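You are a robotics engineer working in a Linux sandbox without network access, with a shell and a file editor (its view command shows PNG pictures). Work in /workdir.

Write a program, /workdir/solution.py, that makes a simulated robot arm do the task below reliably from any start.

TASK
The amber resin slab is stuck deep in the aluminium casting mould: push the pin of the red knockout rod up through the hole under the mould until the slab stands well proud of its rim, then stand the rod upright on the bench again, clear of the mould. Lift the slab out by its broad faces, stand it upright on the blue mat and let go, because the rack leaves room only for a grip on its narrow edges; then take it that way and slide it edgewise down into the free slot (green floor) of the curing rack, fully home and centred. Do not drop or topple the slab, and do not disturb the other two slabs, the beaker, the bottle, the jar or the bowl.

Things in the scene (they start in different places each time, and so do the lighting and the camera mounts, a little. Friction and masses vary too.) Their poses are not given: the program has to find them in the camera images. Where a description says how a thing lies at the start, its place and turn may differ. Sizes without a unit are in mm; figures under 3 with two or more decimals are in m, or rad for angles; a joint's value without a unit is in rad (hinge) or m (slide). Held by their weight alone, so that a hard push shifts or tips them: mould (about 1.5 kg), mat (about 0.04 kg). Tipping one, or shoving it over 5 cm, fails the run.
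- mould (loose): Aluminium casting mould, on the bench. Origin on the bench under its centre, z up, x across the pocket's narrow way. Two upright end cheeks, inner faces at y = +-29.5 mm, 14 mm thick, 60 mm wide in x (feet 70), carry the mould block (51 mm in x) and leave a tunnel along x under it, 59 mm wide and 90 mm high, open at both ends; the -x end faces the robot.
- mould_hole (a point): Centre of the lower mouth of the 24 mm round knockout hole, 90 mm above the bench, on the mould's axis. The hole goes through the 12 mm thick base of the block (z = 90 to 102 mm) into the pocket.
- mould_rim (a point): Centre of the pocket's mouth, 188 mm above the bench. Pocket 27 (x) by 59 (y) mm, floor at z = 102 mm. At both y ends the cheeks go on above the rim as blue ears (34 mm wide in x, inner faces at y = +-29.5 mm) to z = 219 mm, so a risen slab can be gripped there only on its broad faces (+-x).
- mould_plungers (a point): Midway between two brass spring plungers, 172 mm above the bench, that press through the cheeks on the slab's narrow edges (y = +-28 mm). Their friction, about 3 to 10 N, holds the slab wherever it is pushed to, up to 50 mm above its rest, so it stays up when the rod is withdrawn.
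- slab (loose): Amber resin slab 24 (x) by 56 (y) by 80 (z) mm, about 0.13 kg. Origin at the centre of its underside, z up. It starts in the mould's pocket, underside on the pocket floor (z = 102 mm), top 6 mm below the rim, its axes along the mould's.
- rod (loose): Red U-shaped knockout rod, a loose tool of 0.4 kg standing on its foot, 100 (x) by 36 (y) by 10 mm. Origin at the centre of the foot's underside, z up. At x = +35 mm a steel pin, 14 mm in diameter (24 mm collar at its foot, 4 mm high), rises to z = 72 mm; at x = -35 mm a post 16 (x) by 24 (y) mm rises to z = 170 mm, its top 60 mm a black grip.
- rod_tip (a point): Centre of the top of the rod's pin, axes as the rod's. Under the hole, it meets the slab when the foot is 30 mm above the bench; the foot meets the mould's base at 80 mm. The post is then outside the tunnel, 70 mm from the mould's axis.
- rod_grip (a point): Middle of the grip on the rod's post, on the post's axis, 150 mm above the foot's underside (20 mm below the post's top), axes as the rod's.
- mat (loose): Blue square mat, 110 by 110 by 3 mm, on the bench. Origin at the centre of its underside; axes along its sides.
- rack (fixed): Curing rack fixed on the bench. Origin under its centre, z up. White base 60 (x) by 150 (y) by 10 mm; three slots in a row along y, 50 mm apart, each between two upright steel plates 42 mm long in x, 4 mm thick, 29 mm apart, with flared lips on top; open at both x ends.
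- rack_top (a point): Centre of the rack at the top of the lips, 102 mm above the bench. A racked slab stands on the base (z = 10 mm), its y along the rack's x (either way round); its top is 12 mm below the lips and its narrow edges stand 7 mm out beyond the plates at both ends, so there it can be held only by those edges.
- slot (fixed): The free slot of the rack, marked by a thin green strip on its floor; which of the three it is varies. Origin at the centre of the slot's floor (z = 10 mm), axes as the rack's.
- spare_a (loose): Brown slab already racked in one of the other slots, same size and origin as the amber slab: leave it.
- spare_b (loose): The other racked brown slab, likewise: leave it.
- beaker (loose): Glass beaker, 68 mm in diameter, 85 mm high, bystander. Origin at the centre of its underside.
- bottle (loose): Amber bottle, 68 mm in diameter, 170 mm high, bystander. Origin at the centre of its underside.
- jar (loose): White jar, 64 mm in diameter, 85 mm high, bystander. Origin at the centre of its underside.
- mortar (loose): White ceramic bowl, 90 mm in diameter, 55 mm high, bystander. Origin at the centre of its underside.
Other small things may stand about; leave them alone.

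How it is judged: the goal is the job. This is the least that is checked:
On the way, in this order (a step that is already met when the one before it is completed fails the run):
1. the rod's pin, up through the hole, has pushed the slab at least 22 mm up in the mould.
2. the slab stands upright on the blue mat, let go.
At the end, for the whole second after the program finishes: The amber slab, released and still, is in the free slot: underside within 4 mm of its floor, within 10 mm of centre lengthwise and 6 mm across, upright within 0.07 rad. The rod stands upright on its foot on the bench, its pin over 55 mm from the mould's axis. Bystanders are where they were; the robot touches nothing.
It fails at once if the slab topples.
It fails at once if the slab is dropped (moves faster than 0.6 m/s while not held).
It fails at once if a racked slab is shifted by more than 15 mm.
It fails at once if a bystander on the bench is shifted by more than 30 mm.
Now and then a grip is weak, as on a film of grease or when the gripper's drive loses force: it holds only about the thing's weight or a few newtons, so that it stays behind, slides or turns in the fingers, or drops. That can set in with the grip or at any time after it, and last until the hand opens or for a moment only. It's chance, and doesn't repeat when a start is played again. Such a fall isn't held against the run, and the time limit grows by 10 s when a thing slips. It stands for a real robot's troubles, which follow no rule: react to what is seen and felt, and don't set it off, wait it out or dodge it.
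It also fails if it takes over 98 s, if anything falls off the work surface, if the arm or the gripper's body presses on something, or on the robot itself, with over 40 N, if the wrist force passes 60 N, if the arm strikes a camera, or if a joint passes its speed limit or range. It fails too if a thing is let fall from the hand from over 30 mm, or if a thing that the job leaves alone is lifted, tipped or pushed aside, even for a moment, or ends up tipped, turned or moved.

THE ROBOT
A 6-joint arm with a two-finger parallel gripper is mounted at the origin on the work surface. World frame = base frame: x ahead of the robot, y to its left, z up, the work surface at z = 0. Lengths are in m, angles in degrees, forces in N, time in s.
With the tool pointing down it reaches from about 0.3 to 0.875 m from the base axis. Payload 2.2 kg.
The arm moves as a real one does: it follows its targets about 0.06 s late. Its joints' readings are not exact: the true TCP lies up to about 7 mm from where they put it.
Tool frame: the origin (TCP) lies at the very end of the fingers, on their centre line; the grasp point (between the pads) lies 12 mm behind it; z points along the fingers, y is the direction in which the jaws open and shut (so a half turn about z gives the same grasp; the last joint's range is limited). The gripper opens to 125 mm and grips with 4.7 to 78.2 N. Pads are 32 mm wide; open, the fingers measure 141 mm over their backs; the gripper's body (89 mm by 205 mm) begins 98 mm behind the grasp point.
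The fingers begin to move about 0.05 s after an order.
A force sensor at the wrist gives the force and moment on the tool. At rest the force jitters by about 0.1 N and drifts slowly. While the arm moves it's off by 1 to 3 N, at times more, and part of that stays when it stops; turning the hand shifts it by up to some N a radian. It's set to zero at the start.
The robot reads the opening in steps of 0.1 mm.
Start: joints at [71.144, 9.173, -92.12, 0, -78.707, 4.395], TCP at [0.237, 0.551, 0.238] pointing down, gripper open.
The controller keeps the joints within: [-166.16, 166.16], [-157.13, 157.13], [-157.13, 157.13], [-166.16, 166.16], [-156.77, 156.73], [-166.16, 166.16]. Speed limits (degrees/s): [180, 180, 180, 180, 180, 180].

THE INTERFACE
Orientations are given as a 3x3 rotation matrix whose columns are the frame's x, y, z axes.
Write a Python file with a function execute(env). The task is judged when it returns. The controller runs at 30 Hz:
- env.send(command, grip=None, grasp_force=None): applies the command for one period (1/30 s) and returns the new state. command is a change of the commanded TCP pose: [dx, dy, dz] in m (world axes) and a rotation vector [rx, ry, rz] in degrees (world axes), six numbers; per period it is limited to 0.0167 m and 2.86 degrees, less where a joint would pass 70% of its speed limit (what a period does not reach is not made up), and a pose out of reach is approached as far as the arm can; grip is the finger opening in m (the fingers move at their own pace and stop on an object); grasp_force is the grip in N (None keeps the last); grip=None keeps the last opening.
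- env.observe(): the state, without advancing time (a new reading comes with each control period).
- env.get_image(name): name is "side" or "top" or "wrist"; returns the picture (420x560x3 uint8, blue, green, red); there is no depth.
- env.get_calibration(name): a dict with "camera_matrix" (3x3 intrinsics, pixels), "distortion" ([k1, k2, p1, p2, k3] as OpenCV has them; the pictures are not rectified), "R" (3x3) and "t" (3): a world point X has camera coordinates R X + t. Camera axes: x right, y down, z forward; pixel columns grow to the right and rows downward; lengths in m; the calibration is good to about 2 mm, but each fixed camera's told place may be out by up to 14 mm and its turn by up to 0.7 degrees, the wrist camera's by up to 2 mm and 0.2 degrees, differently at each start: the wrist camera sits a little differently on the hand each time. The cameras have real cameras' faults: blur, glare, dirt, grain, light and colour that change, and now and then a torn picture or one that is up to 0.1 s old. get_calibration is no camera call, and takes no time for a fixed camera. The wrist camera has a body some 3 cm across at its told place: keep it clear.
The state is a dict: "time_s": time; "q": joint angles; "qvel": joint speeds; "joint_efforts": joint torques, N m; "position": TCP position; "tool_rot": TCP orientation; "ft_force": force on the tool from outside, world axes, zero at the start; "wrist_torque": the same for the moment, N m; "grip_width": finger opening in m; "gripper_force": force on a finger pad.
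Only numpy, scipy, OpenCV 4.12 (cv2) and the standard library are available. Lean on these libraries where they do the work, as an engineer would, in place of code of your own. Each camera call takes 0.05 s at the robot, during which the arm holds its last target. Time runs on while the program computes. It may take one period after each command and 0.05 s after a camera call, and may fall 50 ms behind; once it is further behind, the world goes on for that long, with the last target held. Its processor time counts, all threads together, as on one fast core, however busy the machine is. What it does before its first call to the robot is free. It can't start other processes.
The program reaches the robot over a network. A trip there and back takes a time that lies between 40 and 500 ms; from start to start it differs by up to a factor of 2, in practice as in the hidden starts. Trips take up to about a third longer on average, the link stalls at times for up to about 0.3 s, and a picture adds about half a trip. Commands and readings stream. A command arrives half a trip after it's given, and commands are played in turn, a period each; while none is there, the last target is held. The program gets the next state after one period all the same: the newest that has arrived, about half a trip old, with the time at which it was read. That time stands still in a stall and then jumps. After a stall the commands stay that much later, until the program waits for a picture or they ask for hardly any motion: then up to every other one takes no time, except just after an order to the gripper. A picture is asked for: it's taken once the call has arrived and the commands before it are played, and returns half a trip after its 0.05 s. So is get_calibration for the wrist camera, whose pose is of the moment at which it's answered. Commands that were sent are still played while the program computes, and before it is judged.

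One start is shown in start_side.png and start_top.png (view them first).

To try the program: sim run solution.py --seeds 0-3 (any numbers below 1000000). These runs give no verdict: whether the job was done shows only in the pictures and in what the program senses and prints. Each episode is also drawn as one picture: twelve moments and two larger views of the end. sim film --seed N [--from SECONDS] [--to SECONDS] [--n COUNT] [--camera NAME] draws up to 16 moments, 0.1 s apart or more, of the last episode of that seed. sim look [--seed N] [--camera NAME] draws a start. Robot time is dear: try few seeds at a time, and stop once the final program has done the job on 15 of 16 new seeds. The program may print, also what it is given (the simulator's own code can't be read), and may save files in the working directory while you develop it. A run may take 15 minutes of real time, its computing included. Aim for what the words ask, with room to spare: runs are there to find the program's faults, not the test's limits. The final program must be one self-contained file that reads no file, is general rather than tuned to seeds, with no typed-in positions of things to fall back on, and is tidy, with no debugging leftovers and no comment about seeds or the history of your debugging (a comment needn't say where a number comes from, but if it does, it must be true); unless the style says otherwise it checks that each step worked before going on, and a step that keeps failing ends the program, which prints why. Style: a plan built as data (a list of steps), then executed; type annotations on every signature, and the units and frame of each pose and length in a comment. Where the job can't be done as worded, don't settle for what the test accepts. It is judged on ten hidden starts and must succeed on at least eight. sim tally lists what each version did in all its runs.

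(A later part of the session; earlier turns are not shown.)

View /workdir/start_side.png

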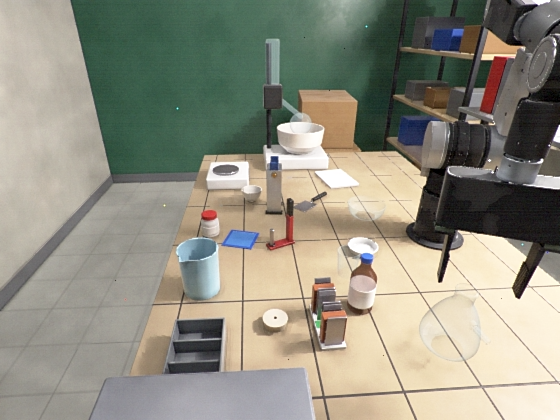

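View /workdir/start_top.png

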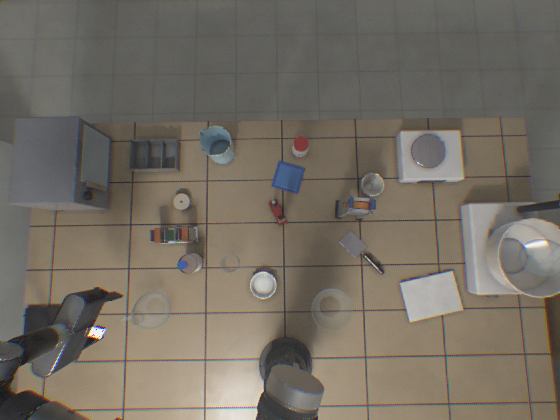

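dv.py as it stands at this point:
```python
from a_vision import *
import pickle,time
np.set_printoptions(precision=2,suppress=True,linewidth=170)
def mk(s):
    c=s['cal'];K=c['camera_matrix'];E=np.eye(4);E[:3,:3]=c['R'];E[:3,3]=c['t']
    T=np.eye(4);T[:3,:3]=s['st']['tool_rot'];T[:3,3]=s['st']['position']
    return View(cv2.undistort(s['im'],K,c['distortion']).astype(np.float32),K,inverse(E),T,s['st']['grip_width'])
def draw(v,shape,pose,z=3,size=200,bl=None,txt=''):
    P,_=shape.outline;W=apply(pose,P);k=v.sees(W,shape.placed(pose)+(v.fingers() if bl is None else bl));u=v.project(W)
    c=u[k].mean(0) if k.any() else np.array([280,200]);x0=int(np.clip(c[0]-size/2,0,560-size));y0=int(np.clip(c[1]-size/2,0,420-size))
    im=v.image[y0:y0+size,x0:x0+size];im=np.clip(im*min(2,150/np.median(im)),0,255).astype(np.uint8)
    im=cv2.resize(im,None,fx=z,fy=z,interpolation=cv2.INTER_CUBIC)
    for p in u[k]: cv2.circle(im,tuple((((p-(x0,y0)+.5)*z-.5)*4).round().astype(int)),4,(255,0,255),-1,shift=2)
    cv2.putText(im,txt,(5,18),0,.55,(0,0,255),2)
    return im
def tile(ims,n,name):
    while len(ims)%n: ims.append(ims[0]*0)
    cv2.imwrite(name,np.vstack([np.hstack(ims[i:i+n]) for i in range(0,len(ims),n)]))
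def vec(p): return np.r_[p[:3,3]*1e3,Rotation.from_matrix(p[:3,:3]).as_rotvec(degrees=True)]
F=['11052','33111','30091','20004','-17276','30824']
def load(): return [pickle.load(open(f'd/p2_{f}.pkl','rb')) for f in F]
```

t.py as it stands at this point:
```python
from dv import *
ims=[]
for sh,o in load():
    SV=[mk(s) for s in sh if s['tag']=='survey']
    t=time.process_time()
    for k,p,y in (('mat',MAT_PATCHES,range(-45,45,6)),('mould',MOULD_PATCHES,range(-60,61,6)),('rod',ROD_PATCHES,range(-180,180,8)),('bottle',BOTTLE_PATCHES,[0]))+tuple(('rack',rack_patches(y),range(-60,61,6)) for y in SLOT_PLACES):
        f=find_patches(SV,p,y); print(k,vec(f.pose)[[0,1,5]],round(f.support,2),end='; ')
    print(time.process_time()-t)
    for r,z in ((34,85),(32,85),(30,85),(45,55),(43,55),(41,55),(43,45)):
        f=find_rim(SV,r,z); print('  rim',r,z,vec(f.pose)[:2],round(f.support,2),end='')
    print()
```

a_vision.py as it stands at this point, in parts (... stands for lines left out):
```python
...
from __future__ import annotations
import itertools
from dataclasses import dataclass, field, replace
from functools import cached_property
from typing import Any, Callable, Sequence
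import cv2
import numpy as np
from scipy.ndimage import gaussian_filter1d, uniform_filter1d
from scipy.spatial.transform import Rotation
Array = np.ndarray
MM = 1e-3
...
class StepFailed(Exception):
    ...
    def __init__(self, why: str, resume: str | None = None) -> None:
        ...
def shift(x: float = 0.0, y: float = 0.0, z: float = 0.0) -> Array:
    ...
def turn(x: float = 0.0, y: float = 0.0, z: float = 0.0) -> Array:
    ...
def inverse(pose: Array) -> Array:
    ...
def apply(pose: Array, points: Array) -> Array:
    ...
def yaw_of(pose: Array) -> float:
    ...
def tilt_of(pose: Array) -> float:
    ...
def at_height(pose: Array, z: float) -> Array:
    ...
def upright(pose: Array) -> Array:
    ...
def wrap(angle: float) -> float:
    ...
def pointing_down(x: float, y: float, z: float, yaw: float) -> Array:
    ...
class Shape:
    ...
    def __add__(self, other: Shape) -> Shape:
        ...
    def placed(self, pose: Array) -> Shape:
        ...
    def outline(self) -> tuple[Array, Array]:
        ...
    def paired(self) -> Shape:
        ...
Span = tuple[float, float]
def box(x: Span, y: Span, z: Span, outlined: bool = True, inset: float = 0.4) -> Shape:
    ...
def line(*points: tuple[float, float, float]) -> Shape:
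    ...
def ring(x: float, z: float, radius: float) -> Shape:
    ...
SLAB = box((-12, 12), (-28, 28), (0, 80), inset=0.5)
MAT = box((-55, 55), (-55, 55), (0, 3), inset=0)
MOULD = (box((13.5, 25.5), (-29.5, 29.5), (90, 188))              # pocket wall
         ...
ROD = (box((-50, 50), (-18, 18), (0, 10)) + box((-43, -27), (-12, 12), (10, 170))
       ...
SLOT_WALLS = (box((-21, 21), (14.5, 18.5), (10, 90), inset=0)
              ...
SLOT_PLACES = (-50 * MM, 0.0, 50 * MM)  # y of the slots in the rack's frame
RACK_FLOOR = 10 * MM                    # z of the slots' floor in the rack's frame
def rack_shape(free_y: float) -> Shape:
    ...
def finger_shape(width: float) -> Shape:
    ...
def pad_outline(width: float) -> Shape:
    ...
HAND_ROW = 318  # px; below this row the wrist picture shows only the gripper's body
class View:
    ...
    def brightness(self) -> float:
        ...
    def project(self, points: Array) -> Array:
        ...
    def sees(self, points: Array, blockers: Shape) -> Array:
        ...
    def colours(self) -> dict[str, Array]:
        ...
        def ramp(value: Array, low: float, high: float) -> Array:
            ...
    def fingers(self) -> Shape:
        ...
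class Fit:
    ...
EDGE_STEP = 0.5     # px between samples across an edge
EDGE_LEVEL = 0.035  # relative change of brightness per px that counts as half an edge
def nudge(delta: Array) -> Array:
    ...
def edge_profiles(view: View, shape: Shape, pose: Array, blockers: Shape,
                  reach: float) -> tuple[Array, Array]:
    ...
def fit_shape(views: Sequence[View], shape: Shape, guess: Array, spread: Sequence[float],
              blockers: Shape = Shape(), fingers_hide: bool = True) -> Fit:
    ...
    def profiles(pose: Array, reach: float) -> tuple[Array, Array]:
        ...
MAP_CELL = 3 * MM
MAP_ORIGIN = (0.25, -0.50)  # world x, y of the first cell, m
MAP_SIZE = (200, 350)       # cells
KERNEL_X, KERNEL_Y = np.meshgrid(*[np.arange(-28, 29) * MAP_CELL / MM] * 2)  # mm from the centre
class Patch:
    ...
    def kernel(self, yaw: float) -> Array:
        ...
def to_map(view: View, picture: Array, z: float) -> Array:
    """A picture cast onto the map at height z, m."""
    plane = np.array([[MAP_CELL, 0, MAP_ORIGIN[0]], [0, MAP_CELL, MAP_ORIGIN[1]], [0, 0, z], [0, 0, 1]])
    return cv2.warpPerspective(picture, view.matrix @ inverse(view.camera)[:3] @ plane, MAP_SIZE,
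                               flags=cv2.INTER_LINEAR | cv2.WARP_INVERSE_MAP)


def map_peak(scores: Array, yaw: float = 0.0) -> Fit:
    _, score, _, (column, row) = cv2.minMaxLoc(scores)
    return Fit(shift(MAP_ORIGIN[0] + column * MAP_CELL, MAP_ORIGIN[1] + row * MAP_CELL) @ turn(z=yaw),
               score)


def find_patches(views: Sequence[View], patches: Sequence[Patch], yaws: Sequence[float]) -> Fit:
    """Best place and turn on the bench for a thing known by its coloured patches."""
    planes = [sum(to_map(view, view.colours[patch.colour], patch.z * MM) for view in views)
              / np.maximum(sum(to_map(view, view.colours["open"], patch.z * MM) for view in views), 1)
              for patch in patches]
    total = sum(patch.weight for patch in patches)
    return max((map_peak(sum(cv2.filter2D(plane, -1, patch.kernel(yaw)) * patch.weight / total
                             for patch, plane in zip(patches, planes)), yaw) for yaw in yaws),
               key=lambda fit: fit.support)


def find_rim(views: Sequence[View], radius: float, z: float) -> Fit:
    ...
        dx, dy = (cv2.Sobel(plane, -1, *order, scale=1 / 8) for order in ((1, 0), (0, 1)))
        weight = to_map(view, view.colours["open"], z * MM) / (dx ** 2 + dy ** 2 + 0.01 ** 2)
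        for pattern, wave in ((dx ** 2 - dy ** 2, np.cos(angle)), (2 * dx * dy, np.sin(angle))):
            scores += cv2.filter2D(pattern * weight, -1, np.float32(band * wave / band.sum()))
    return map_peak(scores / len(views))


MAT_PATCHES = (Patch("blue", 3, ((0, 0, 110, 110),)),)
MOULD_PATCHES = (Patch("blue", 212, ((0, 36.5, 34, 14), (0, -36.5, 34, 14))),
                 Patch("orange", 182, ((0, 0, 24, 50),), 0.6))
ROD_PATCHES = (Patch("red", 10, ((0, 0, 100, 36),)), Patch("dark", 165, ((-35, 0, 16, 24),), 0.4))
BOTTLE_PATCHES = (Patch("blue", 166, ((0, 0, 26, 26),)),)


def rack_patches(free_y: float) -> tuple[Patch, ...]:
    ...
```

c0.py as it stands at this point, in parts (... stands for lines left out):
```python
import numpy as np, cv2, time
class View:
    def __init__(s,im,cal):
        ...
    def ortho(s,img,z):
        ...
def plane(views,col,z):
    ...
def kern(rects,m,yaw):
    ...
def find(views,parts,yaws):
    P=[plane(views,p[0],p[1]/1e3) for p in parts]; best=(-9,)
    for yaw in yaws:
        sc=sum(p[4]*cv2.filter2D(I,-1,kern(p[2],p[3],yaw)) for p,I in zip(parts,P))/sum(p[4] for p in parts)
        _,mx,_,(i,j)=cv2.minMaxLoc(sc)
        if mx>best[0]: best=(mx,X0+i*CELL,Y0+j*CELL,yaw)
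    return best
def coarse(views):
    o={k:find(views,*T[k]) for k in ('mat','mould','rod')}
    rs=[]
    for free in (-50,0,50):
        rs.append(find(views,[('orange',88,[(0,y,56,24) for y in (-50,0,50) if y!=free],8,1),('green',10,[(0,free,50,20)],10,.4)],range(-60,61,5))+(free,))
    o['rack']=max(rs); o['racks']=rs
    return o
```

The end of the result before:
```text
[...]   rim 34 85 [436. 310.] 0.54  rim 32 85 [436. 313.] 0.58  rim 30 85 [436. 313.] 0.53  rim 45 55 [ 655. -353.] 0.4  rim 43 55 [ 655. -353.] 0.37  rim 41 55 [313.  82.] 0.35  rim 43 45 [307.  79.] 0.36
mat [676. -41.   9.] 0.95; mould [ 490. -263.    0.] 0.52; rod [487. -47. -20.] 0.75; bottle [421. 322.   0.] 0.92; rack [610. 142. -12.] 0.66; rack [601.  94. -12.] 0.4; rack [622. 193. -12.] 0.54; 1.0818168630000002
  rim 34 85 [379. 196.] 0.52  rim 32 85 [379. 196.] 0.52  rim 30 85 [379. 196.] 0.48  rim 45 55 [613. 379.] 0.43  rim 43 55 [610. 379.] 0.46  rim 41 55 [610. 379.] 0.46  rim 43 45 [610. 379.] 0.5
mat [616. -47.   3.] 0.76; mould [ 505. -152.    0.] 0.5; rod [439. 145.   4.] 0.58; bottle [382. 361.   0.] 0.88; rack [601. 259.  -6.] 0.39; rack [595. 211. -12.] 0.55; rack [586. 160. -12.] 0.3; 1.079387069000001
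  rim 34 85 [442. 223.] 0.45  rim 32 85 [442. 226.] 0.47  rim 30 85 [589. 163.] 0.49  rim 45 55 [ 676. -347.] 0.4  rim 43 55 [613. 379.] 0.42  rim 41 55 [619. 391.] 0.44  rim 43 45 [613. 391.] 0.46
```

```bash
cd /workdir; cat > t.py <<'E'
from dv import *
def rim(views,radius,z):
    rr=np.hypot(KERNEL_X, KERNEL_Y)
    band = np.exp(-0.5 * ((rr - radius) / 2.0) ** 2)
    angle = np.arctan2(KERNEL_Y, KERNEL_X)
    A=B=0;N=0
    for view in views:
        g=cv2.GaussianBlur(np.log(view.image[..., 0] + 20),(0,0),0.7)
        plane = to_map(view, g, z * MM)
        dx, dy = (cv2.Sobel(plane, -1, *order, ksize=1,scale=1 / 2) for order in ((1, 0), (0, 1)))
        op=cv2.erode(to_map(view, view.colours["open"], z * MM),None)
        weight =  op/ (dx ** 2 + dy ** 2 + 0.012 ** 2)
        A=A+(dx**2-dy**2)*weight;B=B+2*dx*dy*weight;N=N+op
    A/=np.maximum(N,1);B/=np.maximum(N,1)
    S=[]
    for k in range(6):
        b=band*(np.cos(angle-k*np.pi/3)>0.5)
        S.append(cv2.filter2D(A,-1,np.float32(b*np.cos(2*angle)/b.sum()))+cv2.filter2D(B,-1,np.float32(b*np.sin(2*angle)/b.sum())))
    return (np.mean(S,0)+np.min(S,0))/2
ims=[]
for sh,o in load():
    SV=[mk(s) for s in sh if s['tag']=='survey']
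    for r,z in ((33,85),(43,55)):
        s=rim(SV,r,z)
        im=np.mean([to_map(v,v.image,z*MM)*0.8*150/v.brightness for v in SV[1:2]],0).clip(0,255).astype(np.uint8)
        im=cv2.resize(im[::-1,::-1].transpose(1,0,2).copy(),None,fx=1.6,fy=1.6)
        for j,i in zip(*np.where((s==cv2.dilate(s,np.ones((15,15))))&(s>0.22))):
            cv2.putText(im,'%d'%(s[j,i]*100),(int((349-j)*1.6)-8,int((199-i)*1.6)+5),0,.5,(0,0,255),2)
        ims.append(im)
tile(ims,4,'m.png')
E
python3 t.py
```

View /workdir/m.png

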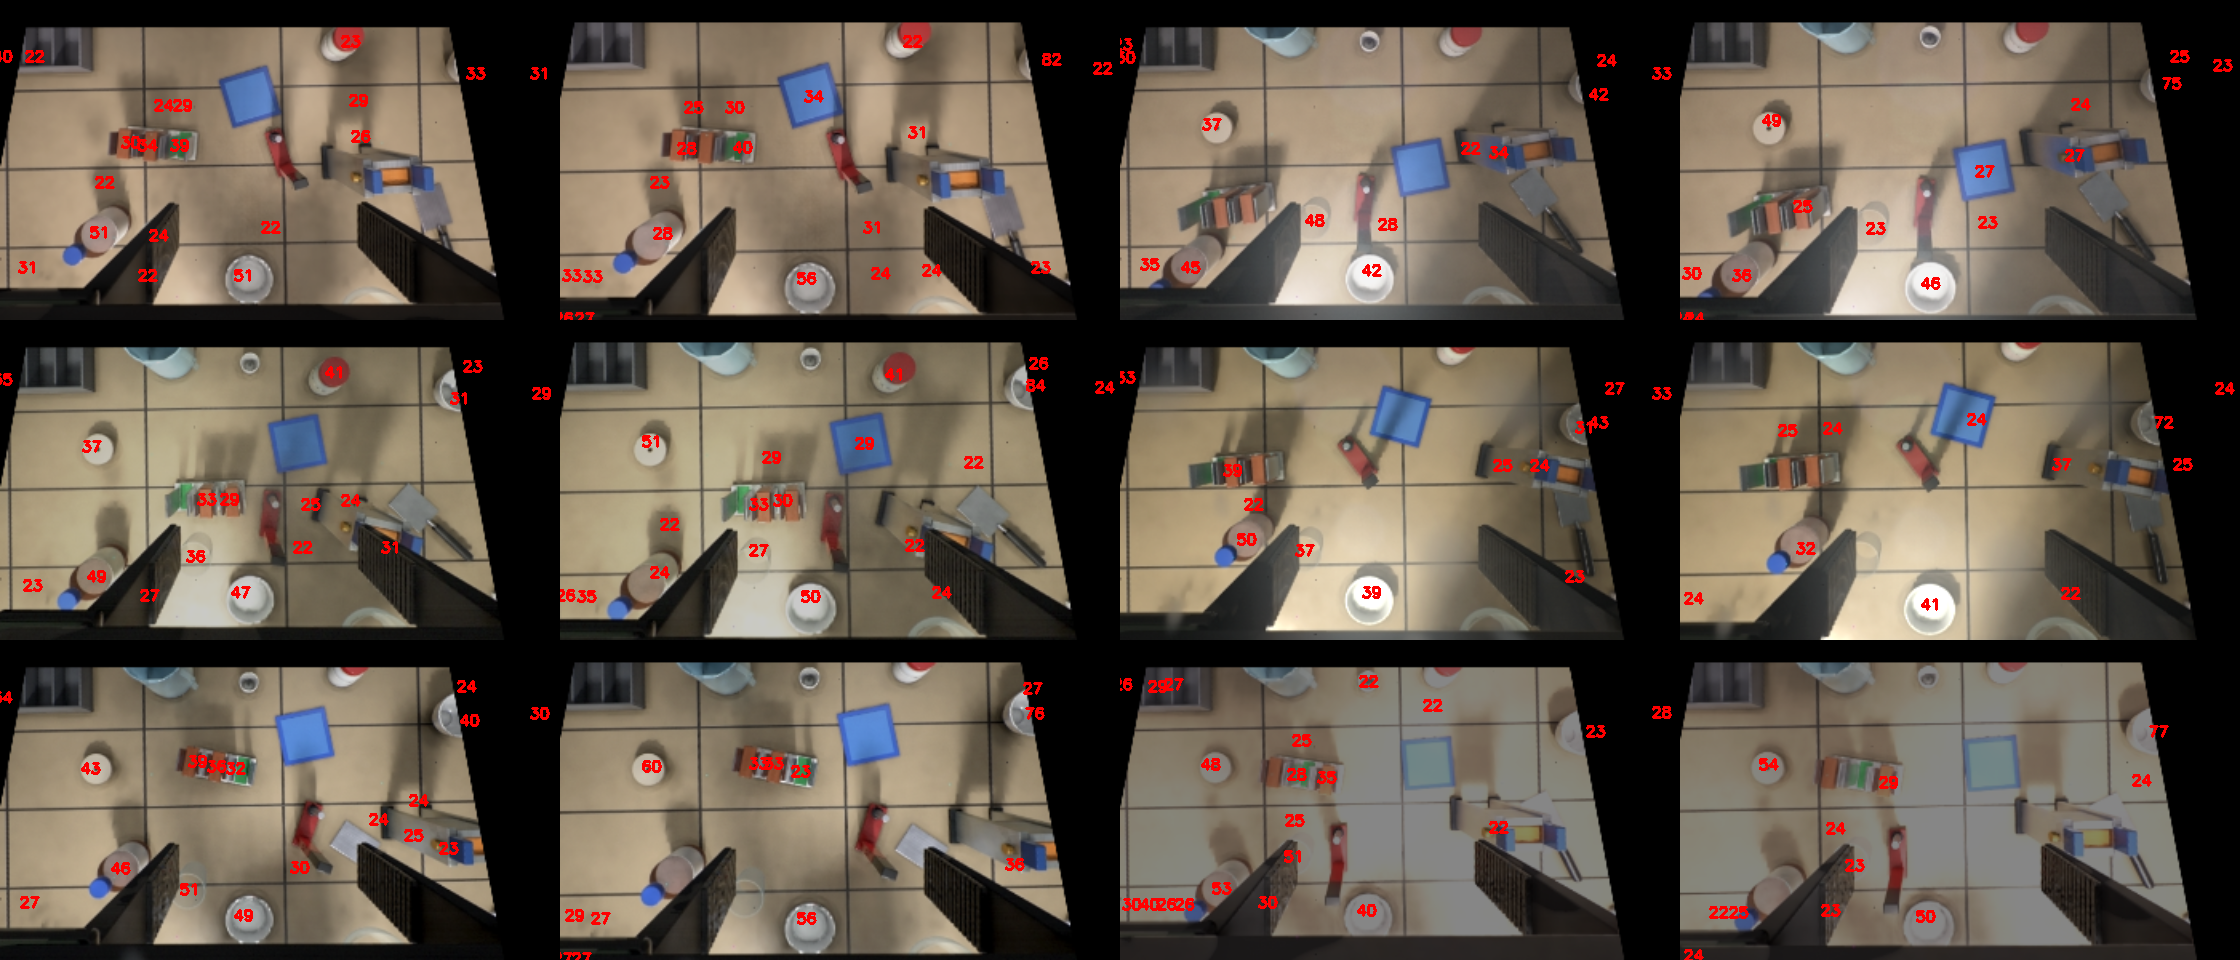

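```bash
cd /workdir; python3 - <<'E'
s=open('a_vision.py').read()
a=s.index('def map_peak'); b=s.index('def find_patches')
s=s[:a]+'''def map_pose(column: int, row: int, yaw: float = 0.0) -> Array:
    return shift(MAP_ORIGIN[0] + column * MAP_CELL, MAP_ORIGIN[1] + row * MAP_CELL) @ turn(z=yaw)


'''+s[b:]
a=s.index('    return max((map_peak'); b=s.index('MAT_PATCHES')
s=s[:a]+'''    fits = []
    for yaw in yaws:
        _, score, _, cell = cv2.minMaxLoc(sum(cv2.filter2D(plane, -1, patch.kernel(yaw)) * patch.weight
                                              for patch, plane in zip(patches, planes)))
        fits.append(Fit(map_pose(*cell, yaw), score / total))
    return max(fits, key=lambda fit: fit.support)


def find_rims(views: Sequence[View], radius: float, z: float) -> list[Array]:
    """Poses on the bench of whatever shows a round rim of about this radius and height (mm)."""
    # Edge directions are kept as doubled angles, so that bright and dark rims count alike.
    directions = np.zeros((2, *MAP_SIZE[::-1]), np.float32)
    seen = np.zeros(MAP_SIZE[::-1], np.float32)
    for view in views:
        plane = to_map(view, cv2.GaussianBlur(np.log(view.image[..., 0] + 20), (0, 0), 0.7), z * MM)
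        dy, dx = np.gradient(plane)
        clear = cv2.erode(to_map(view, view.colours["open"], z * MM), None)
        directions += np.array([dx ** 2 - dy ** 2, 2 * dx * dy]) * clear / (dx ** 2 + dy ** 2 + 0.012 ** 2)
        seen += clear
    directions /= np.maximum(seen, 1)
    band = np.exp(-0.5 * ((np.hypot(KERNEL_X, KERNEL_Y) - radius) / 2.0) ** 2)
    angle = np.arctan2(KERNEL_Y, KERNEL_X)
    arcs = [band * (np.cos(angle - k * np.pi / 3) > 0.5) for k in range(6)]
    arc_scores = [sum(cv2.filter2D(part, -1, np.float32(arc * wave(2 * angle) / arc.sum()))
                      for part, wave in zip(directions, (np.cos, np.sin))) for arc in arcs]
    scores = (np.mean(arc_scores, 0) + np.min(arc_scores, 0)) / 2
    peaks = (scores == cv2.dilate(scores, np.ones((15, 15)))) & (scores > 0.33)
    return [map_pose(column, row) for row, column in np.argwhere(peaks)]


'''+s[b:]
open('a_vision.py','w').write(s)
E
cat > b_arm.py <<'E'

# ----------------------------------------------------------------------------------------- arm

RATE = 30            # control periods per second
TURN_SPEED = 70.0    # degrees/s
SMOOTHING = 8        # periods; about one cycle of the arm's own sway, which averaging cancels
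BUMP_FORCE = 22.0    # N; more than this in a move meant to be free is a collision


def pose_vector(tool: Array) -> Array:
    """A tool pose as x, y, z (m) and yaw, pitch, roll (degrees) away from pointing down."""
    level = Rotation.from_matrix((tool @ turn(x=180.0))[:3, :3])
    return np.r_[tool[:3, 3], level.as_euler("ZYX", degrees=True)]


def vector_pose(vector: Array) -> Array:
    return shift(*vector[:3]) @ turn(z=vector[3]) @ turn(y=vector[4]) @ turn(x=vector[5] + 180.0)


class Arm:
    """Smooth, force-watched motion, the gripper and the wrist camera."""

    def __init__(self, env: Any) -> None:
        self.env = env
        self.states = [env.observe()]
        self.target = self.tool      # the commanded tool pose
        self.lens = env.get_calibration("wrist")
        told = np.eye(4)
        told[:3, :3], told[:3, 3] = self.lens["R"], self.lens["t"]
        self.states.append(env.observe())
        self.mount = inverse(self.tool) @ inverse(told)  # camera pose in the tool frame
        self.held_width: float | None = None             # opening on the thing held, m

    @property
    def tool(self) -> Array:
        """The tool pose by the joints' readings."""
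        pose = shift(*self.states[-1]["position"])
        pose[:3, :3] = self.states[-1]["tool_rot"]
        return pose

    @property
    def width(self) -> float:
        return float(self.states[-1]["grip_width"])

    def force(self, periods: int = 2) -> Array:
        """Force on the tool, world axes, N, averaged over the last periods."""
        return np.mean([state["ft_force"] for state in self.states[-periods:]], axis=0)

    def grip_lost(self) -> bool:
        return self.held_width is not None and abs(self.width - self.held_width) > 4 * MM

    def command(self, pose: Array, **gripper: float) -> None:
        spin = Rotation.from_matrix(pose[:3, :3] @ self.target[:3, :3].T).as_rotvec(degrees=True)
        self.states.append(self.env.send(np.r_[pose[:3, 3] - self.target[:3, 3], spin], **gripper))
        self.target = pose

    def wait(self, seconds: float) -> None:
        for _ in range(round(seconds * RATE)):
            self.command(self.target)

    def glide(self, poses: Sequence[Array], speed: float,
              stop: Callable[[], bool] = lambda: False) -> bool:
        """Go through tool poses at up to `speed` (m/s), rounding the corners between them.
        Returns True if `stop` ended the motion early."""
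        knots = np.array([pose_vector(pose) for pose in (self.target, *poses)])
        legs = np.diff(knots, axis=0)
        times = np.r_[0.0, np.cumsum(np.maximum(np.linalg.norm(legs[:, :3], axis=1) / speed,
                                                np.linalg.norm(legs[:, 3:], axis=1) / TURN_SPEED) + 1e-6)]
        window = SMOOTHING + 1 if np.abs(legs[:, :3]).sum() > 0.02 else SMOOTHING // 2 + 1
        ticks = np.arange(2 - window, np.ceil(times[-1] * RATE) + window) / RATE
        path = np.stack([np.interp(ticks, times, column) for column in knots.T], axis=1)
        for _ in range(2):
            path = uniform_filter1d(path, window, axis=0, mode="nearest")
        for vector in (*path[:-1], knots[-1]):
            self.command(vector_pose(vector))
            if stop():
                return True
        return False

    def move(self, *poses: Array, speed: float = 0.3) -> None:
        """Move through free space; fails on a collision or if the thing held is lost."""
        rest = self.force(4)

        def bumped() -> bool:
            return bool(np.linalg.norm(self.force() - rest) > BUMP_FORCE)

        if self.glide(poses, speed, lambda: bumped() or self.grip_lost()):
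            if self.grip_lost():
                raise StepFailed("the thing held left the fingers")
            self.back_off(6)
            raise StepFailed("the hand bumped into something")

    def back_off(self, periods: int) -> None:
        """Ease a contact by going back to where the tool was some periods ago."""
        self.glide([shift(*(self.states[-periods]["position"] - self.target[:3, 3])) @ self.target], 0.1)

    def feel(self, goal: Array, speed: float, limit: float) -> bool:
        """Move until the force against the motion passes `limit` (N). Returns whether it did."""
        way = goal[:3, 3] - self.target[:3, 3]
        way /= np.linalg.norm(way) + 1e-9
        rest = self.force(6)

        def touching() -> bool:
            return bool((rest - self.force()) @ way > limit)

        stopped = self.glide([goal], speed, lambda: touching() or self.grip_lost())
        if not stopped:
            self.wait(0.15)
        if self.grip_lost():
            raise StepFailed("the thing held left the fingers")
        touched = stopped or touching()
        if touched:
            self.back_off(2)
        return touched

    def settle(self) -> None:
        """Wait until the arm is at rest."""
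        self.wait(0.1)
        for _ in range(RATE):
            recent = np.array([state["position"] for state in self.states[-5:]])
            fresh = self.states[-1]["time_s"] - self.states[-5]["time_s"] > 0.09
            if fresh and np.ptp(recent, axis=0).max() < 0.6 * MM:
                return
            self.command(self.target)

    def set_fingers(self, width: float, force: float | None = None) -> float:
        """Order an opening (m) and wait until the fingers stop; returns the opening reached."""
        self.command(self.target, grip=width, grasp_force=force)
        before = self.width
        for period in range(2 * RATE):
            self.command(self.target)
            recent = [state["grip_width"] for state in self.states[-4:]]
            fresh = self.states[-1]["time_s"] - self.states[-4]["time_s"] > 0.06
            begun = abs(self.width - before) > 1 * MM or period > RATE // 2
            if abs(self.width - width) < 1.5 * MM or (begun and fresh and np.ptp(recent) < 0.25 * MM):
                break
        return self.width

    def grasp(self, size: float, force: float) -> None:
        """Close on a thing of a known size (m) with a force in N."""
        width = self.set_fingers(0.0, force)
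        if abs(width - size) > 3 * MM:
            self.release(size + 20 * MM)
            raise StepFailed(f"the fingers closed to {width / MM:.0f} mm, not {size / MM:.0f} mm")
        self.held_width = width
        self.wait(0.15)

    def release(self, width: float) -> None:
        self.held_width = None
        self.set_fingers(width)

    def look(self) -> View:
        """Take a wrist picture with the arm at rest."""
        self.settle()
        picture = self.env.get_image("wrist")
        self.states.append(self.env.observe())
        matrix = np.asarray(self.lens["camera_matrix"])
        image = cv2.undistort(picture, matrix, np.asarray(self.lens["distortion"]))
        return View(np.float32(image), matrix, self.tool @ self.mount, self.tool, self.width)

    def trim_mount(self, views: Sequence[View]) -> list[View]:
        """Correct the camera's place on the hand by where the pads show; returns the views redone."""
        on_hand = [replace(view, camera=self.mount, tool=np.eye(4)) for view in views]
        pads = fit_shape(on_hand, pad_outline(views[0].width), np.eye(4), (3, 3, 2, 0, 0, 0),
                         fingers_hide=False)
        if pads.support > 0.7:
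            self.mount = inverse(pads.pose) @ self.mount
        return [replace(view, camera=view.tool @ self.mount) for view in views]


# ------------------------------------------------------------------------------- keeping clear

@dataclass(frozen=True)
class Obstacle:
    """An upright prism on the bench: a rectangle grown by a radius. Sizes in m, its own frame."""
    pose: Array
    half_x: float
    half_y: float
    radius: float
    height: float

    def distance(self, points: Array) -> Array:
        """Level distance from world points (..., 2), m."""
        local = np.abs((points - self.pose[:2, 3]) @ self.pose[:2, :2]) - (self.half_x, self.half_y)
        return np.linalg.norm(np.maximum(local, 0.0), axis=-1) + np.minimum(local.max(-1), 0.0) - self.radius


def plan_carry(start: Array, goal: Array, discs: Array, heights: Sequence[float],
               obstacles: Sequence[Obstacle]) -> list[Array]:
    """Poses that carry a thing to above `goal` by the lowest, then shortest, clear way with at
    most one corner. discs: (x, y, radius) covering the thing in its own frame; heights: the
    heights of its underside to choose from; all m."""
    first, last = start[:2, 3], goal[:2, 3]
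    grid = np.arange(-0.16, 0.161, 0.01)
    corners = (first + last) / 2 + np.array([(0.0, 0.0), *itertools.product(grid, grid)])
    legs = np.linalg.norm(corners - first, axis=1), np.linalg.norm(last - corners, axis=1)
    share = legs[0] / (legs[0] + legs[1] + 1e-9)
    swing = wrap(yaw_of(goal) - yaw_of(start))
    along = np.linspace(0.0, 1.0, 16)
    centres = np.concatenate([first + (corners - first)[:, None] * along[:, None],
                              corners[:, None] + (last - corners)[:, None] * along[:, None]], axis=1)
    progress = np.hstack([np.outer(share, along), share[:, None] + np.outer(1 - share, along)])
    spokes = np.exp(1j * np.radians(yaw_of(start) + swing * progress))[..., None] * (discs[:, :2] @ (1, 1j))
    points = centres[:, :, None] + np.stack([spokes.real, spokes.imag], axis=-1)
    gaps = [(obstacle.distance(points) - discs[:, 2]).min(2) for obstacle in obstacles]
    for height in heights:
        clear = np.ones(len(corners), bool)
        for obstacle, gap in zip(obstacles, gaps):
            if obstacle.height + 10 * MM > height:
                # No way can be asked to be roomier than its own ends.
                clear &= gap.min(1) > min(20 * MM, gap[0, 0], gap[0, -1]) - 2 * MM
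        if clear.any():
            best = np.argmin(np.where(clear, legs[0] + legs[1] - 1e-6 * (np.arange(len(corners)) == 0), np.inf))
            corner = shift(*corners[best], height) @ turn(z=yaw_of(start) + swing * share[best])
            return [corner] * bool(best) + [at_height(upright(goal), height)]
    raise StepFailed("there is no clear way to carry it")


def hand_gap(tool: Array, obstacles: Sequence[Obstacle]) -> float:
    """Level gap (m) between the gripper's body, pointing down, and what stands as high as it."""
    body = np.array([(x, y, 0.0) for x in np.linspace(-0.06, 0.045, 8) for y in np.linspace(-0.103, 0.103, 15)])
    points = apply(tool, body)[:, :2]
    return min((float(obstacle.distance(points).min()) for obstacle in obstacles
                if obstacle.height > tool[2, 3] + 0.100), default=1.0)

E
cat > c_job.py <<'E'

# ------------------------------------------------------------------------------------- the job

SURVEY_STOPS = ((0.55, 0.30), (0.55, 0.08), (0.55, -0.14))  # TCP x, y that show the whole reach, m
SURVEY_Z = 0.42        # TCP height for the survey, m
SAFE_Z = 0.26          # TCP height above everything within reach, m
GOOD_FIT = 0.6         # least support of an outline that is believed

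ROD_GRIP = pointing_down(-0.035, 0.0, 0.128, -90.0)  # tool pose in the rod's frame
ROD_TIP = shift(0.035, 0.0, 0.072)                   # top of the pin in the rod's frame
ROD_DISCS = np.array([(x, 0.0, 0.021) for x in (-0.033, -0.011, 0.011, 0.033)])
ROD_OPENING = 0.042    # finger opening round the post, m
# The pin top's way into the tunnel: x and z in the mould's frame (m), and the tilt (degrees) that
# lifts the foot's tail over low things lying before the mould.
TUNNEL_WAY = ((-0.043, 0.083, 10.0), (-0.018, 0.083, 10.0), (0.0, 0.083, 5.0))
TUNNEL_MOUTH = shift(-0.092)                         # rod pose before the tunnel, mould frame
SLAB_REST = 0.102      # height of the slab's underside in the mould's frame at the start, m
PUSH = 0.042           # how far the slab is pushed up, m
PROUD_ENOUGH = 0.030   # least rise of the slab that leaves room for the grip, m

SLAB_HEIGHT = 0.080
SLAB_DISCS = np.array([(0.0, 0.0, 0.042)])           # the slab with the fingers on it
NARROW_DEPTH = 0.021   # how far the fingers reach down the slab's narrow edges, m


@dataclass
class Job:
    """What is known so far. Poses are in the world frame as the arm's readings have it."""
    arm: Arm
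    mould: Array = field(init=False)
    rod: Array = field(init=False)
    rod_home: Array = field(init=False)   # where the rod stood at the start
    mat: Array = field(init=False)
    rack: Array = field(init=False)
    free_y: float = field(init=False)     # the free slot's y in the rack's frame, m
    slab: Array = field(init=False)
    vessels: list[Obstacle] = field(default_factory=list)
    slab_rise: float = 0.0                # m above its rest in the mould
    in_hand: Array = field(init=False)    # pose of the thing held, in the tool frame

    def held(self) -> Array:
        """Where the thing held is at the commanded tool pose."""
        return self.arm.target @ self.in_hand

    def tool_for(self, pose: Array) -> Array:
        """The tool pose that puts the thing held at a pose."""
        return pose @ inverse(self.in_hand)

    def obstacles(self, with_rod: bool = True) -> list[Obstacle]:
        things = [Obstacle(self.mould, 0.035, 0.057, 0.0, 0.188),
                  Obstacle(self.mould, 0.017, 0.044, 0.0, 0.226),
                  Obstacle(self.rack, 0.030, 0.075, 0.0, 0.102), *self.vessels]
        return things + [Obstacle(self.rod @ shift(-0.035), 0.008, 0.012, 0.0, 0.170)] * with_rod

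    def pin_in_mould(self, rod: Array) -> Array:
        """The pin top's place in the mould's frame, m."""
        return (inverse(self.mould) @ rod @ ROD_TIP)[:3, 3]

    def in_tunnel(self, rod: Array) -> bool:
        x, y, _ = self.pin_in_mould(rod)
        return abs(y) < 0.025 and abs(x) < 0.050


def believed(fit: Fit, name: str, least: float = GOOD_FIT) -> Array:
    if fit.support < least:
        raise StepFailed(f"the {name} is not seen where it should be (match {fit.support:.2f})")
    return fit.pose


def travel(arm: Arm, goal: Array) -> None:
    """Take the empty hand to a tool pose at SAFE_Z or higher, rising first if need be."""
    if arm.target[2, 3] < SAFE_Z - 0.01:
        arm.move(at_height(arm.target, SAFE_Z), at_height(arm.target, SAFE_Z + 0.01), goal)
    else:
        arm.move(goal)


def measure(job: Job, name: str, shape: Shape, guess: Array, hover: Array, spread: Sequence[float],
            opening: float, blockers: Shape = Shape()) -> Array:
    """Pose of a standing thing from two pictures: one from straight above it, then one from
    `hover` (a tool pose in the thing's frame), where the hand is left with `opening` (m)."""
    arm = job.arm
    over = at_height(guess @ hover, SAFE_Z) @ shift(-arm.mount[0, 3])
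    travel(arm, over)
    arm.command(arm.target, grip=opening)
    views = [arm.look()]
    first = believed(fit_shape(views, shape, guess, spread, blockers), name)
    arm.move(at_height(first @ hover, SAFE_Z), first @ hover, speed=0.25)
    views.append(arm.look())
    return believed(fit_shape(views, shape, first, (2, 2, 6, 0, 0, 2), blockers), name)


def survey(job: Job) -> None:
    """Find everything roughly, from high above the bench."""
    arm = job.arm
    arm.release(0.125)
    views = []
    for x, y in SURVEY_STOPS:
        travel(arm, pointing_down(x, y, SURVEY_Z, 0.0))
        views.append(arm.look())
        arm.target = arm.tool
    views = arm.trim_mount(views)
    job.mat = believed(find_patches(views, MAT_PATCHES, range(-45, 45, 6)), "mat", 0.4)
    job.mould = believed(find_patches(views, MOULD_PATCHES, range(-60, 61, 6)), "mould", 0.25)
    rod = believed(find_patches(views, ROD_PATCHES, range(-180, 180, 8)), "rod", 0.2)
    job.rod = job.rod_home = max((fit_shape(views, ROD, rod @ turn(z=yaw), (6, 6, 0, 0, 0, 6))
                                  for yaw in (0.0, 180.0)), key=lambda fit: fit.support).pose
    racks = {y: find_patches(views, rack_patches(y), range(-60, 61, 6)) for y in SLOT_PLACES}
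    job.free_y = max(racks, key=lambda y: racks[y].support)
    job.rack = believed(racks[job.free_y], "rack", 0.25)

    known = np.array([pose[:2, 3] for pose in (job.mat, job.mould, job.rod, job.rack)])
    job.vessels = [Obstacle(pose, 0.0, 0.0, (radius + 3) * MM, height * MM)
                   for radius, height in ((33, 85), (43, 55)) for pose in find_rims(views, radius, height)
                   if np.linalg.norm(known - pose[:2, 3], axis=1).min() > 0.065]
    bottle = find_patches(views, BOTTLE_PATCHES, [0.0])
    if bottle.support > 0.4:
        job.vessels.append(Obstacle(bottle.pose, 0.0, 0.0, 0.034, 0.170))


def measure_mould(job: Job) -> None:
    job.mould = measure(job, "mould", MOULD, job.mould, pointing_down(0.0, 0.0, SAFE_Z, -90.0),
                        (10, 10, 5, 0, 0, 8), 0.125)


def check_rod_held(job: Job) -> None:
    """Fail unless the rod still sits in the fingers as it did."""
    view = job.arm.look()
    fit = fit_shape([view], ROD, view.tool @ job.in_hand, (1, 5, 8, 3, 2, 1), MOULD.placed(job.mould))
    moved = inverse(view.tool @ job.in_hand @ ROD_TIP) @ fit.pose @ ROD_TIP
    note("rod held", moved, fit.support)
    if fit.support < GOOD_FIT or np.linalg.norm(moved[:2, 3]) > 2.5 * MM or abs(moved[2, 3]) > 5 * MM:
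        raise StepFailed("the rod has slipped in the fingers")


def take_rod(job: Job) -> None:
    """Grip the post across its thin way, so that the pads bear the push's moment flat on."""
    arm, mould = job.arm, MOULD.placed(job.mould)
    job.rod = measure(job, "rod", ROD, job.rod, shift(z=0.070) @ ROD_GRIP, (10, 10, 5, 0, 0, 8),
                      ROD_OPENING, mould)
    arm.move(job.rod @ ROD_GRIP, speed=0.12)
    arm.grasp(0.016, 75.0)
    view = arm.look()
    job.rod = believed(fit_shape([view], ROD, job.rod, (3, 3, 0, 0, 0, 3), mould), "rod")
    job.in_hand = inverse(view.tool) @ job.rod
    note("rod in hand", ROD_GRIP @ job.in_hand)
    arm.move(shift(z=0.011 if job.in_tunnel(job.rod) else 0.030) @ arm.target, speed=0.08)
    check_rod_held(job)


def carry_rod(job: Job, goal: Array) -> None:
    way = plan_carry(job.held(), goal, ROD_DISCS, (0.032, 0.070, 0.100, 0.118), job.obstacles(False))
    note("way", *way)
    if way[0][2, 3] > job.held()[2, 3] + 0.01:
        job.arm.move(job.tool_for(at_height(job.held(), way[0][2, 3])), speed=0.15)
    for pose in way:
        job.arm.move(job.tool_for(pose), speed=0.18)


def pin_at(job: Job, x: float, z: float, tilt: float) -> Array:
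    """The tool pose that puts the pin's top at x, z (m) in the mould's frame, tilted (degrees)."""
    return job.tool_for(job.mould @ shift(x, 0.0, z) @ turn(y=tilt) @ inverse(ROD_TIP))


def bring_pin_under_hole(job: Job) -> None:
    if job.slab_rise > PROUD_ENOUGH:
        return
    if job.in_tunnel(job.held()):
        job.arm.move(pin_at(job, *TUNNEL_WAY[-1]), speed=0.04)
        return
    carry_rod(job, job.mould @ TUNNEL_MOUTH)
    job.arm.move(pin_at(job, *TUNNEL_WAY[0]), speed=0.10)
    check_rod_held(job)
    job.arm.move(*[pin_at(job, *stop) for stop in TUNNEL_WAY[1:]], speed=0.05)


def see_slab_in_mould(job: Job, views: Sequence[View], rise: float, spread: float) -> Fit:
    """Look for the slab within `spread` (mm) of a rise (m) in the mould."""
    return fit_shape(views, SLAB, job.mould @ shift(z=SLAB_REST + rise), (1.5, 1.5, spread, 0, 1, 1),
                     MOULD.placed(job.mould))


def push_slab_up(job: Job) -> None:
    if job.slab_rise > PROUD_ENOUGH:
        return
    arm = job.arm
    arm.settle()
    if arm.feel(pin_at(job, 0.0, 0.097, 0.0), 0.02, 6.0):
        raise StepFailed("the pin missed the hole")
    arm.feel(pin_at(job, 0.0, SLAB_REST + PUSH, 0.0), 0.03, 20.0)
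    fit = see_slab_in_mould(job, [arm.look()], 0.025, 26)
    rise = (inverse(job.mould) @ fit.pose)[2, 3] - SLAB_REST
    note("rise", rise, fit.support)
    job.slab_rise = rise if fit.support > GOOD_FIT else 0.0
    if arm.feel(pin_at(job, 0.0, 0.097, 0.0), 0.06, 10.0) or arm.feel(pin_at(job, *TUNNEL_WAY[-1]), 0.04, 10.0):
        raise StepFailed("the rod met the bench early, so it has slipped")
    if job.slab_rise <= PROUD_ENOUGH:
        raise StepFailed(f"the slab rose by only {job.slab_rise / MM:.0f} mm")


def stand_rod(job: Job) -> None:
    """Draw the rod out of the tunnel and stand it where it was found."""
    arm = job.arm
    if job.in_tunnel(job.held()):
        pin_x = job.pin_in_mould(job.held())[0]
        arm.move(*[pin_at(job, *stop) for stop in TUNNEL_WAY[::-1] if stop[0] < pin_x - 2 * MM] or
                 [pin_at(job, *TUNNEL_WAY[0])], speed=0.06)
        arm.move(job.tool_for(job.mould @ shift(z=0.032) @ TUNNEL_MOUTH), speed=0.10)
    carry_rod(job, job.rod_home)
    arm.move(job.tool_for(at_height(job.rod_home, job.rod[2, 3] + 0.006)), speed=0.10)
    touched = arm.feel(shift(z=-0.012) @ arm.target, 0.01, 4.0)
    note("rod down", touched, job.held(), job.rod)
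    job.rod = upright(job.held())
    arm.release(ROD_OPENING)
    arm.move(shift(z=0.070) @ arm.target, speed=0.2)
    job.rod = believed(fit_shape([arm.look()], ROD, job.rod, (6, 6, 3, 0, 0, 5), MOULD.placed(job.mould)), "rod")
    if np.linalg.norm(job.pin_in_mould(job.rod)[:2]) < 0.065:
        raise StepFailed("the rod stands too near the mould")


def see_slab_held(job: Job, blockers: Shape = Shape()) -> None:
    """Measure how the slab sits in the fingers now; fail if it has slipped."""
    view = job.arm.look()
    before = view.tool @ job.in_hand
    fit = fit_shape([view], SLAB, before, (3, 3, 4, 2, 2, 1), blockers)
    note("slab held", inverse(before) @ fit.pose, fit.support)
    believed(fit, "slab")


def take_slab_by_faces(job: Job) -> None:
    arm = job.arm
    hover = pointing_down(0.0, 0.0, SAFE_Z, -90.0)
    travel(arm, job.mould @ hover)
    arm.command(arm.target, grip=0.110)
    view = arm.look()
    job.mould = believed(fit_shape([view], MOULD, job.mould, (4, 4, 0, 0, 0, 3),
                                   SLAB.placed(job.mould @ shift(z=SLAB_REST + job.slab_rise))), "mould")
    job.slab = believed(see_slab_in_mould(job, [view], job.slab_rise, 8), "slab")
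    note("slab in mould", inverse(job.mould) @ job.slab)
    arm.command(arm.target, grip=0.046)
    grip = upright(job.slab) @ pointing_down(0.0, 0.0, 0.0, -90.0)
    arm.move(at_height(grip, job.mould[2, 3] + 0.195), speed=0.10)
    arm.grasp(0.024, 50.0)
    job.in_hand = inverse(arm.tool) @ upright(job.slab)
    arm.move(job.tool_for(at_height(job.held(), job.mould[2, 3] + 0.232)), speed=0.08)
    see_slab_held(job, MOULD.placed(job.mould))


def narrow_grips(slab: Array) -> list[Array]:
    """The two tool poses, in the slab's frame, that grip its narrow edges."""
    return [pointing_down(0.0, 0.0, SLAB_HEIGHT - NARROW_DEPTH, yaw) for yaw in (0.0, 180.0)]


def grip_cost(job: Job, tool: Array) -> float:
    """How badly a tool pose suits: tight for the gripper's body, or far round the last joint."""
    wrist = abs(wrap(yaw_of(tool) - np.degrees(np.arctan2(tool[1, 3], tool[0, 3]))))
    crowding = max(0.0, 0.025 - hand_gap(tool, job.obstacles()))
    return 50 * crowding / MM + abs(yaw_of(tool) + 90.0) + 1e4 * (wrist > 150 or abs(yaw_of(tool)) > 170)


def stand_slab_on_mat(job: Job) -> None:
    """Stand the slab where, and turned so that, the hand has room for both grips."""
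    arm = job.arm

    def cost(place: Array) -> float:
        return (grip_cost(job, job.tool_for(place)) + np.linalg.norm(place[:2, 3] - job.mat[:2, 3]) / MM
                + min(grip_cost(job, place @ grip) for grip in narrow_grips(place)))

    spots = [apply(job.mat, np.array([x, y, 0.003])) for x in (-0.018, 0.0, 0.018) for y in (-0.018, 0.0, 0.018)]
    place = min((shift(*spot) @ turn(z=yaw) for spot in spots for yaw in range(-60, 121, 15)), key=cost)
    note("place", place, cost(place))
    arm.move(job.tool_for(at_height(place, job.held()[2, 3])), speed=0.2)
    arm.move(job.tool_for(shift(z=0.030) @ place), speed=0.2)
    see_slab_held(job)
    arm.move(job.tool_for(shift(z=0.007) @ place), speed=0.08)
    touched = arm.feel(job.tool_for(shift(z=-0.010) @ place), 0.01, 4.0)
    note("slab down", touched, job.held())
    if not touched:
        raise StepFailed("the slab did not meet the mat")
    job.slab = upright(job.held())
    arm.release(0.050)
    arm.move(shift(z=0.06) @ arm.target, speed=0.2)


def take_slab_by_edges(job: Job) -> None:
    arm = job.arm
    grip = min(narrow_grips(job.slab), key=lambda grip: grip_cost(job, job.slab @ grip))
    job.slab = measure(job, "slab", SLAB, job.slab, shift(z=0.045) @ grip, (8, 8, 4, 0, 0, 6), 0.082)
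    note("slab on mat", job.slab)
    arm.move(job.slab @ grip, speed=0.10)
    arm.grasp(0.056, 50.0)
    view = arm.look()
    job.slab = believed(fit_shape([view], SLAB, job.slab, (3, 3, 0, 0, 0, 3)), "slab")
    job.in_hand = inverse(view.tool) @ job.slab
    note("slab in hand", grip @ job.in_hand)
    arm.move(shift(z=0.015) @ arm.target, speed=0.08)
    see_slab_held(job)


def slot_pose(job: Job) -> Array:
    """The racked slab's pose, the way round that brings the tool's x nearest to the rack's -y."""
    poses = [job.rack @ shift(0.0, job.free_y, RACK_FLOOR) @ turn(z=yaw) for yaw in (-90.0, 90.0)]
    return min(poses, key=lambda pose: abs(wrap(yaw_of(job.tool_for(pose)) - yaw_of(job.rack) + 90.0)))


def rack_slab(job: Job) -> None:
    arm = job.arm
    rack = rack_shape(job.free_y)
    # First from beside the rack, with the camera over it and the slab out of the way.
    beside = job.rack @ shift(y=0.060 - job.free_y / 2) @ inverse(job.rack) @ slot_pose(job)
    way = plan_carry(job.held(), beside, SLAB_DISCS, (0.122, 0.188, 0.240), job.obstacles())
    note("way", *way)
    arm.move(job.tool_for(at_height(job.held(), way[0][2, 3])), speed=0.2)
    arm.move(*[job.tool_for(pose) for pose in way], speed=0.2)
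    views = [arm.look()]
    job.rack = believed(fit_shape(views, rack, job.rack, (10, 10, 5, 0, 0, 8), SLAB.placed(job.held())), "rack")
    note("rack", job.rack)
    arm.move(job.tool_for(at_height(slot_pose(job), way[0][2, 3])),
             job.tool_for(shift(z=0.104) @ slot_pose(job)), speed=0.15)
    views.append(arm.look())
    job.rack = believed(fit_shape(views, rack, job.rack, (2, 2, 4, 0, 0, 2), SLAB.placed(job.held())), "rack")
    note("rack", job.rack)
    see_slab_held(job)
    home = slot_pose(job)
    arm.move(job.tool_for(shift(z=0.098) @ home), speed=0.05)
    if (arm.feel(job.tool_for(shift(z=0.070) @ home), 0.03, 8.0)
            or arm.feel(job.tool_for(shift(z=0.007) @ home), 0.06, 10.0)):
        raise StepFailed("the slab caught on the rack")
    touched = arm.feel(job.tool_for(shift(z=-0.008) @ home), 0.01, 4.0)
    note("racked", touched, inverse(home) @ job.held())
    arm.release(0.076)
    arm.move(shift(z=0.07) @ arm.target, speed=0.15)


def check_racked(job: Job) -> None:
    home = slot_pose(job)
    fit = fit_shape([job.arm.look()], SLAB, home, (3, 8, 5, 2, 2, 3), rack_shape(job.free_y).placed(job.rack))
    note("final", inverse(home) @ fit.pose, fit.support)
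    believed(fit, "slab")


@dataclass(frozen=True)
class Step:
    name: str
    action: Callable[[Job], None]


PLAN = [
    Step("survey the bench", survey),
    Step("measure the mould", measure_mould),
    Step("take the rod", take_rod),
    Step("bring the pin under the hole", bring_pin_under_hole),
    Step("push the slab up", push_slab_up),
    Step("stand the rod on the bench", stand_rod),
    Step("take the slab by its broad faces", take_slab_by_faces),
    Step("stand the slab on the mat", stand_slab_on_mat),
    Step("take the slab by its narrow edges", take_slab_by_edges),
    Step("slide the slab into the slot", rack_slab),
    Step("check the racked slab", check_racked),
]


def execute(env: Any) -> None:
    job = Job(Arm(env))
    for step in PLAN:
        try:
            step.action(job)
        except StepFailed as failure:
            print(f"{step.name}: {failure}")
            return
        print(f"{job.arm.states[-1]['time_s']:5.1f} s  done: {step.name}")
E
cat > z_dev.py <<'E'

# ---- dev tail
import pickle
np.set_printoptions(precision=2,suppress=True,linewidth=170)
_L=dict(fits=[],notes=[],tgt=[]); _A=[]
def _vec(p): return np.r_[p[:3,3]*1e3,Rotation.from_matrix(p[:3,:3]).as_rotvec(degrees=True)]
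def note(tag,*a):
    print('     %.1f'%_A[0].states[-1]['time_s'],tag,*[_vec(x) if getattr(x,'shape',0)==(4,4) else (round(float(x),3) if isinstance(x,float) else x) for x in a])
_fs=fit_shape
def fit_shape(views,shape,guess,spread,blockers=Shape(),fingers_hide=True):
    f=_fs(views,shape,guess,spread,blockers,fingers_hide)
    _L['fits'].append(dict(t=_A[0].states[-1]['time_s'],views=views,shape=shape,guess=guess,spread=spread,bl=blockers,pose=f.pose,sup=f.support)); return f
_i=Arm.__init__
def _init(s,env): _A.append(s); _i(s,env)
Arm.__init__=_init
_c=Arm.command
def _cmd(s,pose,**g): _c(s,pose,**g); _L['tgt'].append((pose,s.states[-1]))
Arm.command=_cmd
_ex=execute
def execute(env):
    key=int(env.get_calibration('top')['t'][0]*1e6); print('KEY',key)
    try: _ex(env)
    finally:
        C={}
        def V(v): return C.setdefault(id(v),(v.image.astype(np.uint8),v.matrix,v.camera,v.tool,v.width))
        for f in _L['fits']:
            f['views']=[V(v) for v in f['views']]; f['shape']=(f['shape'].solids,f['shape'].edges); f['bl']=f['bl'].solids
        pickle.dump(_L,open(f'd/r_{key}.pkl','wb'))
E
cat > run.sh <<'E'
cat a_vision.py b_arm.py c_job.py z_dev.py > dev.py; sim run dev.py --seeds $1
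E
cat > show.py <<'E'
from dv import *
import sys
def loadr(key):
    L=pickle.load(open(f'd/r_{key}.pkl','rb'))
    for f in L['fits']:
        f['views']=[View(np.float32(v[0]),*v[1:]) for v in f['views']];f['shape']=Shape(*f['shape']);f['bl']=Shape(f['bl'])
    return L
def plot(L,t0,t1,name='f.png'):
    T=np.array([s['time_s'] for p,s in L['tgt']]);k=(T>=t0)&(T<=t1)
    G=lambda f:np.array([f(p,s) for p,s in L['tgt']])[k]
    panels=[('force',G(lambda p,s:s['ft_force'])),('torque',G(lambda p,s:s['wrist_torque'])),('z mm',G(lambda p,s:[s['position'][2]*1e3,p[2,3]*1e3])),('err mm',G(lambda p,s:np.clip((s['position']-p[:3,3])*1e3,-5,5))),('width,gforce',G(lambda p,s:[s['grip_width']*1e3,s['gripper_force']]))]
    W,H=1700,220;out=[]
    for n,Y in panels:
        im=np.full((H,W,3),255,np.uint8);lo,hi=Y.min(),Y.max()+1e-6;X=lambda t:((t-t0)/(t1-t0)*(W-60)+55)
        for t in np.arange(np.ceil(t0),t1,max(1,(t1-t0)//25)): cv2.line(im,(int(X(t)),0),(int(X(t)),H),(225,)*3);cv2.putText(im,'%d'%t,(int(X(t)),H-3),0,.4,(0,0,0))
        for y in np.linspace(lo,hi,6): r=int(H-15-(y-lo)/(hi-lo)*(H-30));cv2.line(im,(50,r),(W,r),(225,)*3);cv2.putText(im,'%.2f'%y,(0,r),0,.4,(0,0,0))
        for j in range(Y.shape[1]): cv2.polylines(im,[np.c_[X(T[k]),H-15-(Y[:,j]-lo)/(hi-lo)*(H-30)].astype(np.int32)],False,[(0,0,255),(0,160,0),(255,0,0)][j])
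        cv2.putText(im,n,(60,14),0,.5,(0,0,0));out.append(im)
    cv2.imwrite(name,np.vstack(out))
if __name__=='__main__':
    L=loadr(sys.argv[1]);t0,t1=(float(sys.argv[2]),float(sys.argv[3])) if len(sys.argv)>2 else (0,L['tgt'][-1][1]['time_s'])
    ims=[draw(f['views'][-1],f['shape'],f['pose'],z=1.6,size=220,bl=f['bl']+f['views'][-1].fingers(),txt='%.1f sup %.2f'%(f['t'],f['sup'])) for f in L['fits'][1:] if t0<=f['t']<=t1]
    if ims: tile(ims,5,'m.png')
    plot(L,t0,t1)
E
bash run.sh 3
```

```text
seed 3: ran (38.33 s, 0.8 s of it while the program computed)
  peaks (forces smoothed over 0.04 s; joint_speed as a share of its limit): {'wrist_N': 10.31, 'joint_speed': 0.43}
  printed:
    KEY 11052
      6.1 s  done: survey the bench
     10.2 s  done: measure the mould
         15.4 rod in hand [ 0.25  0.17 -0.02 -0.04  0.02  0.66]
         16.7 rod held [-0.11  0.19 -1.68  0.17  0.09 -0.38] 0.94
     16.7 s  done: take the rod
         16.7 way [438.74 -72.7   32.     0.     0.     8.51] [ 442.98 -138.6    32.      0.      0.      3.49]
         20.2 rod held [ 0.18 -0.06 -1.25  0.06  0.1  -0.1 ] 0.889
     21.5 s  done: bring the pin under the hole
         25.1 rise 0.042 0.953
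     27.3 s  done: push the slab up
         29.3 way [439.63 -72.41  32.     0.     0.     8.1 ] [556.27  13.78  32.     0.     0.    18.2 ]
         33.6 rod down True [556.52  13.64  -2.89   0.    -0.    18.2 ] [554.62  13.33  -2.9    0.     0.    19.47]
     35.3 s  done: stand the rod on the bench
    take the slab by its broad faces: the slab is not seen where it should be (match 0.57)
seed 3 drawn, picture: /workdir/pics/film_11_3.png
1 run
```

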